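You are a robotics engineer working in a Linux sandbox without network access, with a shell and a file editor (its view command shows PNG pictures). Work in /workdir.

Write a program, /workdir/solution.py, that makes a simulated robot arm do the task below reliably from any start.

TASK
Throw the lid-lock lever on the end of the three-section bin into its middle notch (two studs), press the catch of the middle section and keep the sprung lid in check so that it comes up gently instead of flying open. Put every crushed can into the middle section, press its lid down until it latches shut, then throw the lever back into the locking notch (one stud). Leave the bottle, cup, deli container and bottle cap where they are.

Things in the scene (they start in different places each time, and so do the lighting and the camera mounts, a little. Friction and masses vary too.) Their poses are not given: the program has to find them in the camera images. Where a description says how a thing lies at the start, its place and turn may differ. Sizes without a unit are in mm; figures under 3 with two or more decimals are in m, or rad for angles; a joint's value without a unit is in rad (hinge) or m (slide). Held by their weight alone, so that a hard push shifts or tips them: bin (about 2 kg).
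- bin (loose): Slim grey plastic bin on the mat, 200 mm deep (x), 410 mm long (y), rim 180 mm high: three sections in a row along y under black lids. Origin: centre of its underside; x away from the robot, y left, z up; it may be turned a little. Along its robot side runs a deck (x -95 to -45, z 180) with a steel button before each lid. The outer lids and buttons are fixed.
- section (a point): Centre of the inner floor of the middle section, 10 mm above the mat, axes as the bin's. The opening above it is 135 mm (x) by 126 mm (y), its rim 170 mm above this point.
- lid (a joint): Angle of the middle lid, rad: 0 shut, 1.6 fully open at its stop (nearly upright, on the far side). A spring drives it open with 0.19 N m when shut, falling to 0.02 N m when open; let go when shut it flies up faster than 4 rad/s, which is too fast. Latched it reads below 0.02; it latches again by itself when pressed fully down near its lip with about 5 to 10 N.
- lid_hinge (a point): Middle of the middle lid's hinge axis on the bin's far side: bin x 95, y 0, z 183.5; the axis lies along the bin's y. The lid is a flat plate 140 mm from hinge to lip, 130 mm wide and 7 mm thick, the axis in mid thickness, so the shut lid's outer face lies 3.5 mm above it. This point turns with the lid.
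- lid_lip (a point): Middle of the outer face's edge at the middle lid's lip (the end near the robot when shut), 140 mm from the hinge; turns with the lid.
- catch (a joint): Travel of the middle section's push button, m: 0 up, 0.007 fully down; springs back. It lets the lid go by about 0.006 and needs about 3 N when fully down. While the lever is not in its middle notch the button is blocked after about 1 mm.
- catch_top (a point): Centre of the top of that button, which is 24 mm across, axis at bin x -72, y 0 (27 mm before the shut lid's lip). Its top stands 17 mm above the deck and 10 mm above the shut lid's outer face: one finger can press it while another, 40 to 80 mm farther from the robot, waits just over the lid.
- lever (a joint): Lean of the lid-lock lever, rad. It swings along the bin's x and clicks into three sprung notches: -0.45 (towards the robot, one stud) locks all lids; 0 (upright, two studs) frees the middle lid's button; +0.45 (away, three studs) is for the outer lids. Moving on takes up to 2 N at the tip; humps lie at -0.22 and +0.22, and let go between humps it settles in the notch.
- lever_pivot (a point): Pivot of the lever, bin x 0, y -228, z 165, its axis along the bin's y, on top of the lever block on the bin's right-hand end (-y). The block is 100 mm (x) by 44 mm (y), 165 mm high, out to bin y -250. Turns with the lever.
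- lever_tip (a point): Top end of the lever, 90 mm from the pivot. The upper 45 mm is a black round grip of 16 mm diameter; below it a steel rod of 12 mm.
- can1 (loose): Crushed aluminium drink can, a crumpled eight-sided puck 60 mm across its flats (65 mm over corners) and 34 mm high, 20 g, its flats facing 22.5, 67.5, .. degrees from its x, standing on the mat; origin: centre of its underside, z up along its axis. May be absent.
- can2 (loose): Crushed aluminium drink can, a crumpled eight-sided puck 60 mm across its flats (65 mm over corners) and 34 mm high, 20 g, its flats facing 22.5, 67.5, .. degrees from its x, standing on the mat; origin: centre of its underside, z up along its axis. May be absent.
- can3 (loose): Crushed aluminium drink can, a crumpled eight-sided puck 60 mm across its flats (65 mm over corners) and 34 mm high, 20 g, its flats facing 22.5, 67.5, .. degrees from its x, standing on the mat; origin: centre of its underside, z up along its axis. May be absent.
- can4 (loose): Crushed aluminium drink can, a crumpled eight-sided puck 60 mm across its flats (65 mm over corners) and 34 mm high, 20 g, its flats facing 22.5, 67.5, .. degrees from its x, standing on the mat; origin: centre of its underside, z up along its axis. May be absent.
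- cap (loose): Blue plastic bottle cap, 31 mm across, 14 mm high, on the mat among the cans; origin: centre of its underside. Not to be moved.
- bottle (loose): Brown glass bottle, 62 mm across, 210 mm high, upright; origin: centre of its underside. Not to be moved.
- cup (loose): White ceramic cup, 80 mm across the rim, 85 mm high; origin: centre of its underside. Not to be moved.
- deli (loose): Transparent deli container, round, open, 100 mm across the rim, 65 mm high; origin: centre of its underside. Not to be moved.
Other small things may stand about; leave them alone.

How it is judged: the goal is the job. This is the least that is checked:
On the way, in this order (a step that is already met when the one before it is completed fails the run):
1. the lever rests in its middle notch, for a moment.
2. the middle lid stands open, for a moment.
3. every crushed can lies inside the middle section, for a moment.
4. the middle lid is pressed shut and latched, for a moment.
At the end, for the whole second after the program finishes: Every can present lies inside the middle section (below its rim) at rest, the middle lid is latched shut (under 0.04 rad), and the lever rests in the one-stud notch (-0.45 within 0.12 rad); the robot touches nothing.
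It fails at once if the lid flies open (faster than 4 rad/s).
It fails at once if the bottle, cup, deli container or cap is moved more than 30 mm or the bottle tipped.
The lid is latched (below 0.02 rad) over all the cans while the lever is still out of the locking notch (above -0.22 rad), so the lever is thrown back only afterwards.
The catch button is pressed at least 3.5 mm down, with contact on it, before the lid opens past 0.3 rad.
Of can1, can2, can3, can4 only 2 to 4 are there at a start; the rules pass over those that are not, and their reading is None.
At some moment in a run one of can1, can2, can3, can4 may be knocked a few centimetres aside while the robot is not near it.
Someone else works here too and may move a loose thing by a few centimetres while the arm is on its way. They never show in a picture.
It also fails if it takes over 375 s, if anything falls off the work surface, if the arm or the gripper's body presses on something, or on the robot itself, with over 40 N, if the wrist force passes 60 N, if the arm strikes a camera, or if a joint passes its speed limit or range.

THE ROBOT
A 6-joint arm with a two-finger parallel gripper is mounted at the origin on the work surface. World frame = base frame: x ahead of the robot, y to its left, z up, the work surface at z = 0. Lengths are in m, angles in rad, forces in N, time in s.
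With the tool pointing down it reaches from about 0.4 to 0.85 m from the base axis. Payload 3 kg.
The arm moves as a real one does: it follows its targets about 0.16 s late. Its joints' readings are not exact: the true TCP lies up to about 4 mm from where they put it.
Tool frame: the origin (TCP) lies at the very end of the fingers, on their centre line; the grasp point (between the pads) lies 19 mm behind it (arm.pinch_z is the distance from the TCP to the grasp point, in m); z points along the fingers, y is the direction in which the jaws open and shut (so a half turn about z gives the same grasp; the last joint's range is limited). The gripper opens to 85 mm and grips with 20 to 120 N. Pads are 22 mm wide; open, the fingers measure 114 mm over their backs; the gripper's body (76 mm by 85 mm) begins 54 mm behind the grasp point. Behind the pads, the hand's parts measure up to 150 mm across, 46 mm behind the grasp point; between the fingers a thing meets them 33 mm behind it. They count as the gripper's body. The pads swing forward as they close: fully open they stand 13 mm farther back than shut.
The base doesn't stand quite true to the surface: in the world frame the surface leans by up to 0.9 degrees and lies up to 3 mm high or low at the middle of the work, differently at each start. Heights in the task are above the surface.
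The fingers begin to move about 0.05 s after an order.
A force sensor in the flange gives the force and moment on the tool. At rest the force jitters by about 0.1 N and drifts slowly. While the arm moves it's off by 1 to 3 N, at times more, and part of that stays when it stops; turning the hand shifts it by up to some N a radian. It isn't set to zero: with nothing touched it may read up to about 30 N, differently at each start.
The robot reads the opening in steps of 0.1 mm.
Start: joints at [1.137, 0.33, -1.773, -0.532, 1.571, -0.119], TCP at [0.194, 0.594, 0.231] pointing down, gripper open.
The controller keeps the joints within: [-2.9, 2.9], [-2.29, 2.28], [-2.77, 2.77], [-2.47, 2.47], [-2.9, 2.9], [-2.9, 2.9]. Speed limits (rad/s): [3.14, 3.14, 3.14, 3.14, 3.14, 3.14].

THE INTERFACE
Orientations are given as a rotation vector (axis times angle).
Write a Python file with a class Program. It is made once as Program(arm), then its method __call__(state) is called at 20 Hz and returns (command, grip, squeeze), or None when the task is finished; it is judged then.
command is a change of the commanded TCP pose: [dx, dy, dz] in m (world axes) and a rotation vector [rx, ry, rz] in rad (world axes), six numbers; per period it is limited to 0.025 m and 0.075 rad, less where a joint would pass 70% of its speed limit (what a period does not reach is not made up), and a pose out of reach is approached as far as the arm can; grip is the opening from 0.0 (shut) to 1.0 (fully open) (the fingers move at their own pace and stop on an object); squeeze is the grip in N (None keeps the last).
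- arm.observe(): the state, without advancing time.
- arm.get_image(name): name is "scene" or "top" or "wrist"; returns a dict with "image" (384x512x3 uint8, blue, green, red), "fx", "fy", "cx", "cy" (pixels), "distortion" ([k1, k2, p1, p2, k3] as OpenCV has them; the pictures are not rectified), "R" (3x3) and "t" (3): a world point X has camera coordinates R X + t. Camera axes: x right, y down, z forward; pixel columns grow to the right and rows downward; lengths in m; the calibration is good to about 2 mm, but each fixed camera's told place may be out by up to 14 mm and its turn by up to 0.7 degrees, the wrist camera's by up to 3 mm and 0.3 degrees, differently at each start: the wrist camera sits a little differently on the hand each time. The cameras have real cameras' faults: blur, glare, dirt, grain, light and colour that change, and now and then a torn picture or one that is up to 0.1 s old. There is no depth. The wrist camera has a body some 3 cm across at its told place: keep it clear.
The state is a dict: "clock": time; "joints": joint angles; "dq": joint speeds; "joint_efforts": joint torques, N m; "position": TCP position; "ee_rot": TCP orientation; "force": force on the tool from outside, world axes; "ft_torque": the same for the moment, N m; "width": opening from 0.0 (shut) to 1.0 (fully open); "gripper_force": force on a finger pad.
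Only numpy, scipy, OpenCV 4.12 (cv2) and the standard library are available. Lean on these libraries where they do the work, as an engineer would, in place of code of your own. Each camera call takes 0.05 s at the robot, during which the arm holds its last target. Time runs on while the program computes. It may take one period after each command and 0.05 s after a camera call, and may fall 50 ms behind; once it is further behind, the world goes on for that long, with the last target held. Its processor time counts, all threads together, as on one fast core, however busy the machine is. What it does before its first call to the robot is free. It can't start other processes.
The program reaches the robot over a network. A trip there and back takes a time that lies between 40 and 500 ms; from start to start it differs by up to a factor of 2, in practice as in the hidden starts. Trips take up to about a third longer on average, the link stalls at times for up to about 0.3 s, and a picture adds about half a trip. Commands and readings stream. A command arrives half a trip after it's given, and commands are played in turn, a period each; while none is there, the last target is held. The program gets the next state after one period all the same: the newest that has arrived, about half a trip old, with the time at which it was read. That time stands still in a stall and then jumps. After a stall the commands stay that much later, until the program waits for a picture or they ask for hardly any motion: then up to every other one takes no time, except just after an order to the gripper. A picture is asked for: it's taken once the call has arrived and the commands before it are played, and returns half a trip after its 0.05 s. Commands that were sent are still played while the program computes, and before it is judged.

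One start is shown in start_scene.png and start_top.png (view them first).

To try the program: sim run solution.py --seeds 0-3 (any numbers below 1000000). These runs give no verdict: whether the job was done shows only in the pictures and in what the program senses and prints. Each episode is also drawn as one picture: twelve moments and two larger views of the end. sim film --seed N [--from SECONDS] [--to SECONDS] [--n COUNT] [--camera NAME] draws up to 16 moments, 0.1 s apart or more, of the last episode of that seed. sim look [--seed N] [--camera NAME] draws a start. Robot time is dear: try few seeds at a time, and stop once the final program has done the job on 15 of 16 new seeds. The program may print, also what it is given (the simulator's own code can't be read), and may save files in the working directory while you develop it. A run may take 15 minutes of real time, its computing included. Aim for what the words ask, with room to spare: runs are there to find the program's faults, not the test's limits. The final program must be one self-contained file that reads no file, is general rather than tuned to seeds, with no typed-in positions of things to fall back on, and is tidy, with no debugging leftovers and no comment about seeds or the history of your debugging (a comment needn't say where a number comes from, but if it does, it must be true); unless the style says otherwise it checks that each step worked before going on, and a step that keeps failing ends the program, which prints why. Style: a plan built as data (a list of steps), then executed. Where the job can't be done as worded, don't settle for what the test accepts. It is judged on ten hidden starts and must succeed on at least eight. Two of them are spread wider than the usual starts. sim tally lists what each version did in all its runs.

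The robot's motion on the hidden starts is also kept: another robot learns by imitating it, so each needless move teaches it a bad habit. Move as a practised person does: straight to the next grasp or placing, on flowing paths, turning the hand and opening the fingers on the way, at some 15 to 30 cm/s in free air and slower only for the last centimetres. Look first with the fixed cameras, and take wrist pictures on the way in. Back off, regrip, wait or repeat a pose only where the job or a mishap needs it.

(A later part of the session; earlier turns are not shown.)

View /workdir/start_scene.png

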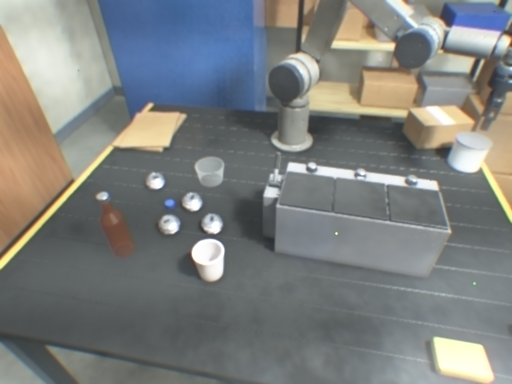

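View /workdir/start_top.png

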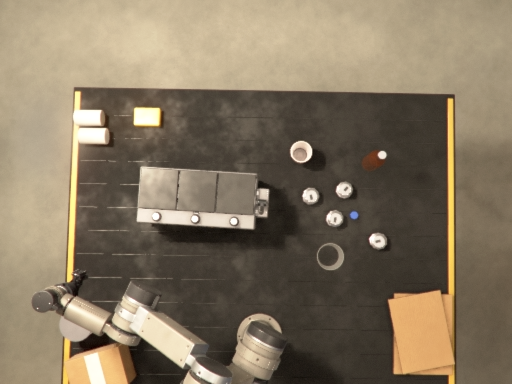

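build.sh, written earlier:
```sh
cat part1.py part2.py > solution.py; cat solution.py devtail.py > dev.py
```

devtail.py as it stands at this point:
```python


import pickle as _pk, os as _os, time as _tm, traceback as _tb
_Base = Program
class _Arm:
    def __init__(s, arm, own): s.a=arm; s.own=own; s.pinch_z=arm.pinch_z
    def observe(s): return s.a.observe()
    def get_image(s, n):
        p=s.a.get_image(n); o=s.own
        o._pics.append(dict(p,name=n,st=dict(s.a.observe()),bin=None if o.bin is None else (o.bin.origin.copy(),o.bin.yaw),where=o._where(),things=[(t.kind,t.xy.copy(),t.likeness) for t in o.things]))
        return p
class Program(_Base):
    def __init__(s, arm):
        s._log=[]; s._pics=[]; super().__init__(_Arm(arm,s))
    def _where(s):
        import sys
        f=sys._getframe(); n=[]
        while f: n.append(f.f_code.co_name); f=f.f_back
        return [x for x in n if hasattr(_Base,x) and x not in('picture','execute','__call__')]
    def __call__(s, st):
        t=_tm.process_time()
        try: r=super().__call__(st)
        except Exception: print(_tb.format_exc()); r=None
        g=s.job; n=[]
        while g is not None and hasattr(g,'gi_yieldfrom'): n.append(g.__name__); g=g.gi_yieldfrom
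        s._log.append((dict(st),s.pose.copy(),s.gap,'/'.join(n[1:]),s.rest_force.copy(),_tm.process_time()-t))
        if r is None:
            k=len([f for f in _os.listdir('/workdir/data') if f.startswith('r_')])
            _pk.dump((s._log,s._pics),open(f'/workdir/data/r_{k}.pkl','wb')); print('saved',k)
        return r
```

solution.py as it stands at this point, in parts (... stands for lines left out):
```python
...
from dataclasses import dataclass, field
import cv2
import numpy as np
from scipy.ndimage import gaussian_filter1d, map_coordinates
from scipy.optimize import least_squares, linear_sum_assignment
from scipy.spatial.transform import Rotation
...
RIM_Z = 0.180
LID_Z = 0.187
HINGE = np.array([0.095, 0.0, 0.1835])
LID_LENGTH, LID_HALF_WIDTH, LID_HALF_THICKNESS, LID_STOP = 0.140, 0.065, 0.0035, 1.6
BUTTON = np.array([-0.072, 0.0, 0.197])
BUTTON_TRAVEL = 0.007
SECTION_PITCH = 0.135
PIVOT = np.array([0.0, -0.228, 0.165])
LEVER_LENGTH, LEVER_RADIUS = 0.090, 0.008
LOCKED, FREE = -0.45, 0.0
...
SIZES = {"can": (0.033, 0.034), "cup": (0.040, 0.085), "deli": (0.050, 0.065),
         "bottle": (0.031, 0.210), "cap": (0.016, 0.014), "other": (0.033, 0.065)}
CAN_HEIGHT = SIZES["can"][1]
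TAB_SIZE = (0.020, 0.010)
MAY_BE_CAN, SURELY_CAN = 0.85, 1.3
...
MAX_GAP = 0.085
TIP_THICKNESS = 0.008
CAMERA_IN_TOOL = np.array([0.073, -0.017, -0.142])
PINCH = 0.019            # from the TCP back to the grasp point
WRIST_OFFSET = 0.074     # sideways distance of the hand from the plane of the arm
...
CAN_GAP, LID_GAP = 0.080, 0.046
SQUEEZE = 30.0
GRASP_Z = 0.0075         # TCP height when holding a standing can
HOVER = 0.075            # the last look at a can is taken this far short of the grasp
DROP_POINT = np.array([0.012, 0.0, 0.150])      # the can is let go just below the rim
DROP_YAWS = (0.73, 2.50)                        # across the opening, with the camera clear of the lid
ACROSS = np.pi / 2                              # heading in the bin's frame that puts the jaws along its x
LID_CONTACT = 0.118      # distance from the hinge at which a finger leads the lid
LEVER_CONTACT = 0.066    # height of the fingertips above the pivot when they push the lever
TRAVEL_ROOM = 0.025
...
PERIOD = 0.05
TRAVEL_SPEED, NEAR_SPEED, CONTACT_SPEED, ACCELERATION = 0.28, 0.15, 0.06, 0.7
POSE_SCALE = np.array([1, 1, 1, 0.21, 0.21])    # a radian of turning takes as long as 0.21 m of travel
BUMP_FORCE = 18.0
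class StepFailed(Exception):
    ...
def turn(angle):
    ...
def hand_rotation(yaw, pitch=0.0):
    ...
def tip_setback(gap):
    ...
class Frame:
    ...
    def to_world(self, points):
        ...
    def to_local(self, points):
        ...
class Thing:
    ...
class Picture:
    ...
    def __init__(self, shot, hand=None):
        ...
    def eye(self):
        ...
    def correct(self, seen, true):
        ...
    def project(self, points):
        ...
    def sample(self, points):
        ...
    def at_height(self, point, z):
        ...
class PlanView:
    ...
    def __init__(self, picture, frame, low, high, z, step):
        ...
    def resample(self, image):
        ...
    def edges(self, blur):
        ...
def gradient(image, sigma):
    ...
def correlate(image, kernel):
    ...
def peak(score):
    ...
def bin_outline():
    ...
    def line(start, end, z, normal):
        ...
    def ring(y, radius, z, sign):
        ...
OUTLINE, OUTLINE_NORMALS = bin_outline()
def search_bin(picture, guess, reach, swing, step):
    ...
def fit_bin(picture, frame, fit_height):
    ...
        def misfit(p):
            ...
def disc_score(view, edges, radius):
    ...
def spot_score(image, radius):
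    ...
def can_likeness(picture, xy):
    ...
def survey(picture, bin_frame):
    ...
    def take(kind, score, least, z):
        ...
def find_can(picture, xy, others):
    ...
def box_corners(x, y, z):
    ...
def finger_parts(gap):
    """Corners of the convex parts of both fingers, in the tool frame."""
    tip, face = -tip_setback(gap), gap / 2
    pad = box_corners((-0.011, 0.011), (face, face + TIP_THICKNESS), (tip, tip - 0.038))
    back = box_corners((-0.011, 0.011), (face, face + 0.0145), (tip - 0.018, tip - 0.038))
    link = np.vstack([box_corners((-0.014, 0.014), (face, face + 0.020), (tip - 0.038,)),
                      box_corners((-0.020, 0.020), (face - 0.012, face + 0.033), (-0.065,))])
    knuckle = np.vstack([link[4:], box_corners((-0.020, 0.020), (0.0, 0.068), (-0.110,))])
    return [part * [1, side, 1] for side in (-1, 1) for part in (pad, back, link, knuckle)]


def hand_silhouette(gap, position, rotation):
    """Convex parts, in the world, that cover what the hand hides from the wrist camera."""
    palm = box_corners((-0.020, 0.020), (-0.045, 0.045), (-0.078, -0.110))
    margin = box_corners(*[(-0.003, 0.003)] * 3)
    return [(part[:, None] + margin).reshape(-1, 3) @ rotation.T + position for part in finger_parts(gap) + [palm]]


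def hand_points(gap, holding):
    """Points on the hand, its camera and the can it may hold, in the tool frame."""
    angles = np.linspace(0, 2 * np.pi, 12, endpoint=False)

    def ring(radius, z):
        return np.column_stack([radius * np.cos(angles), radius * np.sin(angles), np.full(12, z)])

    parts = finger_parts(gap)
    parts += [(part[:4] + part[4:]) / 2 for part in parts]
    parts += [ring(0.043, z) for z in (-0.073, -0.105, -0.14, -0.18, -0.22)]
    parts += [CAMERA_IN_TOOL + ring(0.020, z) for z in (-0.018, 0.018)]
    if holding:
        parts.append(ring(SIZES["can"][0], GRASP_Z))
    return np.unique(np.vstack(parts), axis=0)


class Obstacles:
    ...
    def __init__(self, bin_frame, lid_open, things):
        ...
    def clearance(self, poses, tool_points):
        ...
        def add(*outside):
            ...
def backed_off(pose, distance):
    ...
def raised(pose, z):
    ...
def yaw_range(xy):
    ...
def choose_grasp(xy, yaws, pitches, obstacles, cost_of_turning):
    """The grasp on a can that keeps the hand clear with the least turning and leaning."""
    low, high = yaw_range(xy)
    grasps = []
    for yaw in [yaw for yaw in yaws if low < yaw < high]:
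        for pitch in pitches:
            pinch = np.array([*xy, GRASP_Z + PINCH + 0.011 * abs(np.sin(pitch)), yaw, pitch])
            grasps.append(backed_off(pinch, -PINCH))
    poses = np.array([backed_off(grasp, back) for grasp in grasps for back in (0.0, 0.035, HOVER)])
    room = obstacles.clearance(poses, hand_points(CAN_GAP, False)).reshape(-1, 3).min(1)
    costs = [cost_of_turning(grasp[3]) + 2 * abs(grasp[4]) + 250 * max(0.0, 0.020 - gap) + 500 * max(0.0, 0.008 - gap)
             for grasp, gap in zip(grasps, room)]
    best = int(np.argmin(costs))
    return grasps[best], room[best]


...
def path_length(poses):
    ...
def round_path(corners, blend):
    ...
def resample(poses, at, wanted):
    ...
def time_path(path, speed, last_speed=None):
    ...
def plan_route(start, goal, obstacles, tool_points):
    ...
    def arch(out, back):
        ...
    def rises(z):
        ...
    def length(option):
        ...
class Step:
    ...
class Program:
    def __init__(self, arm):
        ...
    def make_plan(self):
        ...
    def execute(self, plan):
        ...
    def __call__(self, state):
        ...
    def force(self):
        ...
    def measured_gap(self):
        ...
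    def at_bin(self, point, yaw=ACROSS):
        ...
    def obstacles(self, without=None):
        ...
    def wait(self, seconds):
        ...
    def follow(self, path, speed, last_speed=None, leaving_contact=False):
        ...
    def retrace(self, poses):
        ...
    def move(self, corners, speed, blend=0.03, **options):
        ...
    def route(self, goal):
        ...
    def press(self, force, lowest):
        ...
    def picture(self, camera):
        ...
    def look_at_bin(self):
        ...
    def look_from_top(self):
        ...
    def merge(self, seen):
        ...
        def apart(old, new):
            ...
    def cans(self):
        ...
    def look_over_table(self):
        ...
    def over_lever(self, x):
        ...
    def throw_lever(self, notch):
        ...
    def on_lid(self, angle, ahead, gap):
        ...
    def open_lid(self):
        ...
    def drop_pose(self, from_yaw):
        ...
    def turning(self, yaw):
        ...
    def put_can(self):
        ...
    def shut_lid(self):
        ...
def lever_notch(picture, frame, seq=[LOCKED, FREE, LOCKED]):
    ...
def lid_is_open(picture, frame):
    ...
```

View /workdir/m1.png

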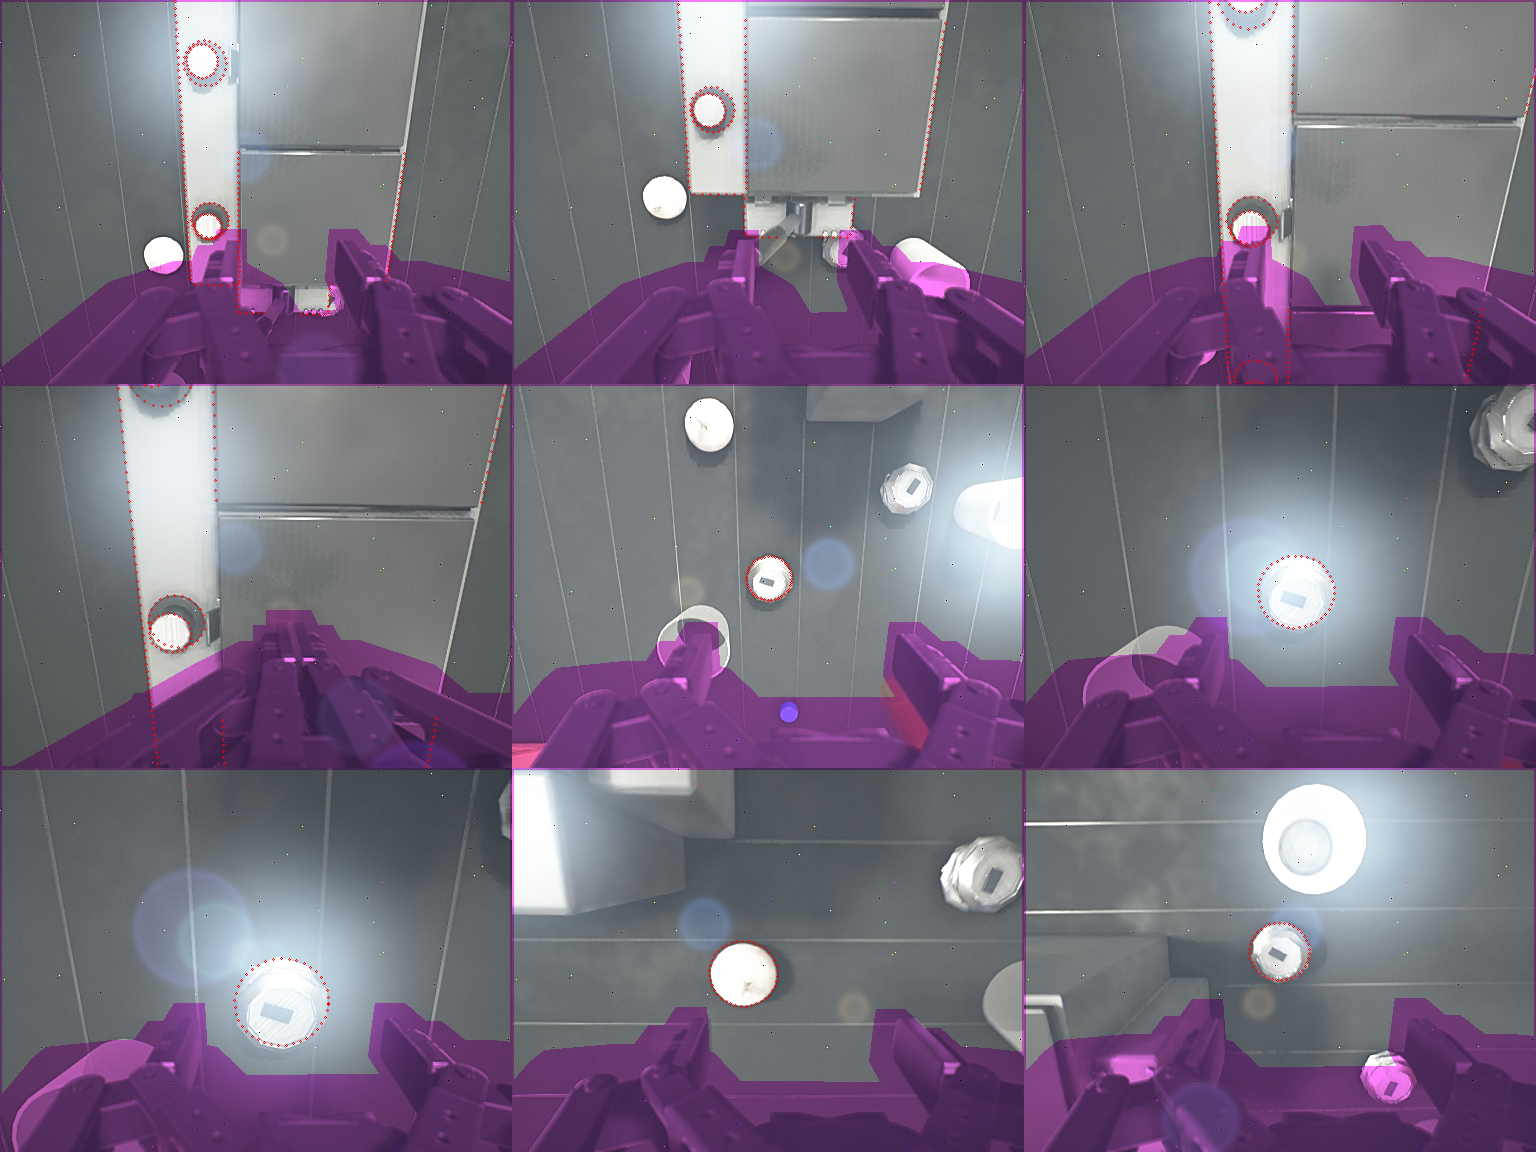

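```bash
cd /workdir; python3 - <<'E'
s=open('part1.py').read()
a=s.index('    palm = box_corners'); b=s.index('def hand_points')
s=s[:a]+'''    palm = box_corners((-0.020, 0.020), (-0.075, 0.075), (-0.084, -0.110))
    parts = [np.clip(part, (-0.011, -1, -1), (0.011, 1, 1)) for part in finger_parts(gap)] + [palm]
    margin = box_corners(*[(-0.002, 0.002)] * 3)
    return [(part[:, None] + margin).reshape(-1, 3) @ rotation.T + position for part in parts]


'''+s[b:]
s=s.replace("(face - 0.012, face + 0.033)","(face - 0.004, face + 0.033)").replace("max(0.0, 0.020 - gap)","max(0.0, 0.018 - gap)").replace("2 * abs(grasp[4])","3 * abs(grasp[4])")
open('part1.py','w').write(s)
E
sh build.sh; sim run dev.py --seeds 2
cat > show.py <<'E'
import pickle,sys
from solution import *
np.set_printoptions(precision=1,suppress=True,linewidth=200)
def load(k): return pickle.load(open(f'data/r_{k}.pkl','rb'))
def pic(sh):
    st=sh['st']
    return Picture(sh,hand_silhouette(st['width']*.085,st['position'],Rotation.from_rotvec(st['ee_rot']).as_matrix())) if sh['name']=='wrist' else Picture(sh)
def sheet(ims,n,fn):
    ims=list(ims)
    while len(ims)%n: ims.append(ims[0]*0)
    cv2.imwrite(fn,np.vstack([np.hstack(ims[i:i+n]) for i in range(0,len(ims),n)]))
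if __name__=='__main__':
    log,pics=load(sys.argv[1]);last=None
    for s,q,g,w,f0,dt in log:
        if w!=last or dt>.1: print('%.1f'%s['clock'],w,q[:3]*1000,np.degrees(q[3:]),'cpu %.2f'%dt)
        last=w
    ims=[]
    for sh in pics:
        im=sh['image'].copy();cv2.putText(im,'%.1f %s'%(sh['st']['clock'],sh['where']),(0,12),0,.4,(0,255,0));ims.append(im)
        if sh['bin']: print(sh['name'],sh['bin'][0]*1000,'%.2f'%np.degrees(sh['bin'][1]),[(k[:3],(xy*1000).round().tolist(),round(float(l),1)) for k,xy,l in sh['things']])
    sheet(ims,3,'m1.png')
E
python3 show.py 0
```

View /workdir/m1.png

```text
seed 2: ran (48.8 s, 1.07 s of it while the program computed)
  peaks (forces smoothed over 0.04 s; joint_speed as a share of its limit): {'wrist_N': 25.02, 'joint_speed': 0.37}; upsets: ['can1 was moved 19 mm at 27.7 s']
  printed:
    held 0.05912177985948478
    held 0.05912177985948478
    Done: the cans are in, the lid is latched and the lever is in its locking notch.
    saved 0
seed 2 drawn, picture: /workdir/pics/film_3_2.png
1 run
0.0 look_over_table [193.4 594.1 230.7] [72.  0.] cpu 1.01
0.7 throw_lever/move/follow [193.4 594.  231.1] [72.  0.] cpu 0.00
3.6 throw_lever/look_at_bin/wait [516.2  48.6 285. ] [89.1  0. ] cpu 0.00
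3.8 throw_lever/move/follow [516.1  48.5 284.7] [89.1  0. ] cpu 0.16
5.7 throw_lever/wait [545.3  26.1 229.1] [89.5  0. ] cpu 0.00
5.8 throw_lever/move/follow [545.3  26.1 229.4] [89.5  0. ] cpu 0.00
6.6 throw_lever/look_at_bin/wait [541.4  39.1 285.9] [89.5  0. ] cpu 0.00
6.8 open_lid/move/follow [541.4  39.4 285.8] [89.5  0. ] cpu 0.03
8.9 open_lid/press [489.4 254.4 200.3] [89.9  0. ] cpu 0.00
11.6 open_lid/move/follow [489.4 254.4 187.8] [89.9  0. ] cpu 0.00
14.9 open_lid/look_at_bin/wait [584.3 204.1 345.6] [89.9  0. ] cpu 0.00
15.1 put_can/follow [584.3 204.1 345.9] [89.9  0. ] cpu 0.36
18.3 put_can/wait [619.8 -77.3  82.5] [134.9   0. ] cpu 0.00
18.5 put_can/move/follow [619.8 -77.3  82.2] [134.8   0. ] cpu 0.14
20.1 put_can/wait [616.3 -79.3   7.5] [127.5   0. ] cpu 0.00
20.4 put_can/follow [616.3 -79.3   7.8] [127.5   0. ] cpu 0.07
23.8 put_can/wait [548.6 253.7 149.8] [143.1   0. ] cpu 0.00
24.0 put_can/follow [548.6 253.7 150.1] [143.1   0. ] cpu 0.31
27.8 put_can/wait [ 439.7 -200.9   82.5] [98.1  0. ] cpu 0.00
28.0 put_can/move/follow [ 439.8 -201.    82.2] [98.1  0. ] cpu 0.13
29.6 put_can/wait [ 451.2 -208.9    7.5] [92.5  0. ] cpu 0.00
29.9 put_can/follow [ 451.2 -208.9    7.8] [92.5  0. ] cpu 0.09
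33.8 put_can/wait [548.6 253.7 149.8] [143.1   0. ] cpu 0.00
33.9 shut_lid/move/follow [548.6 253.7 150.1] [143.1   0. ] cpu 0.24
39.1 shut_lid/press [522.1 253.7 195. ] [89.9  0. ] cpu 0.00
42.4 shut_lid/move/follow [522.1 253.7 181.4] [89.9  0. ] cpu 0.00
43.0 shut_lid/look_at_bin/wait [526.1 253.7 215.9] [89.9  0. ] cpu 0.00
43.1 throw_lever/move/follow [526.1 253.4 215.9] [89.9  0. ] cpu 0.04
45.8 throw_lever/wait [493.8  27.5 230.5] [89.9  0. ] cpu 0.00
45.9 throw_lever/move/follow [493.8  27.6 230.8] [89.9  0. ] cpu 0.00
46.6 throw_lever/look_at_bin/wait [497.8  40.5 287.3] [89.9  0. ] cpu 0.00
46.9  [497.8  40.5 287.3] [89.9  0. ] cpu 0.02
wrist [549.4 263.2   0. ] -0.86 [('bot', [663.0, -387.0], 0.0), ('cap', [482.0, -431.0], 0.0), ('cup', [737.0, -96.0], 0.0), ('del', [345.0, -279.0], 0.0), ('oth', [376.0, 11.0], 0.6), ('can', [630.0, -70.0], 3.0), ('can', [450.0, -190.0], 2.9)]
wrist [534.8 254.2   0.9] -0.45 [('bot', [663.0, -387.0], 0.0), ('cap', [482.0, -431.0], 0.0), ('cup', [737.0, -96.0], 0.0), ('del', [345.0, -279.0], 0.0), ('oth', [376.0, 11.0], 0.6), ('can', [630.0, -70.0], 3.0), ('can', [450.0, -190.0], 2.9)]
wrist [534.4 254.2   0.1] -0.14 [('bot', [663.0, -387.0], 0.0), ('cap', [482.0, -431.0], 0.0), ('cup', [737.0, -96.0], 0.0), ('del', [345.0, -279.0], 0.0), ('oth', [376.0, 11.0], 0.6), ('can', [630.0, -70.0], 3.0), ('can', [450.0, -190.0], 2.9)]
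top [536.6 253.7  -0.2] -0.13 [('bot', [663.0, -387.0], 0.0), ('cap', [482.0, -431.0], 0.0), ('cup', [737.0, -96.0], 0.0), ('del', [345.0, -279.0], 0.0), ('oth', [376.0, 11.0], 0.6), ('can', [630.0, -70.0], 3.0), ('can', [450.0, -190.0], 2.9)]
wrist [536.6 253.7  -0.2] -0.13 [('bot', [652.0, -397.0], 0.0), ('cap', [472.0, -438.0], 0.0), ('cup', [726.0, -103.0], 0.0), ('del', [338.0, -290.0], 0.0), ('can', [366.0, -7.0], 1.4), ('can', [620.0, -77.0], 2.7), ('can', [440.0, -201.0], 3.0)]
top [536.6 253.7  -0.2] -0.13 [('bot', [652.0, -397.0], 0.0), ('cap', [472.0, -438.0], 0.0), ('cup', [726.0, -103.0], 0.0), ('del', [338.0, -290.0], 0.0), ('can', [366.0, -7.0], 1.4), ('can', [440.0, -201.0], 3.0)]
wrist [536.6 253.7  -0.2] -0.13 [('bot', [652.0, -397.0], 0.0), ('cap', [472.0, -438.0], 0.0), ('cup', [726.0, -103.0], 0.0), ('del', [335.0, -290.0], 0.0), ('can', [366.0, -3.0], 1.0), ('can', [440.0, -201.0], 3.2)]
top [536.6 253.7  -0.2] -0.13 [('bot', [652.0, -397.0], 0.0), ('cap', [472.0, -438.0], 0.0), ('cup', [726.0, -103.0], 0.0), ('del', [335.0, -290.0], 0.0), ('can', [366.0, -3.0], 1.0)]
wrist [536.6 253.7  -0.2] -0.13 [('bot', [652.0, -394.0], 0.0), ('cap', [472.0, -442.0], 0.0), ('cup', [726.0, -103.0], 0.0), ('del', [338.0, -290.0], 0.0), ('oth', [366.0, -3.0], 0.8)]
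wrist [537.7 255.5   2.3] -0.05 [('bot', [652.0, -394.0], 0.0), ('cap', [472.0, -442.0], 0.0), ('cup', [726.0, -103.0], 0.0), ('del', [338.0, -290.0], 0.0), ('oth', [366.0, -3.0], 0.8)]
```

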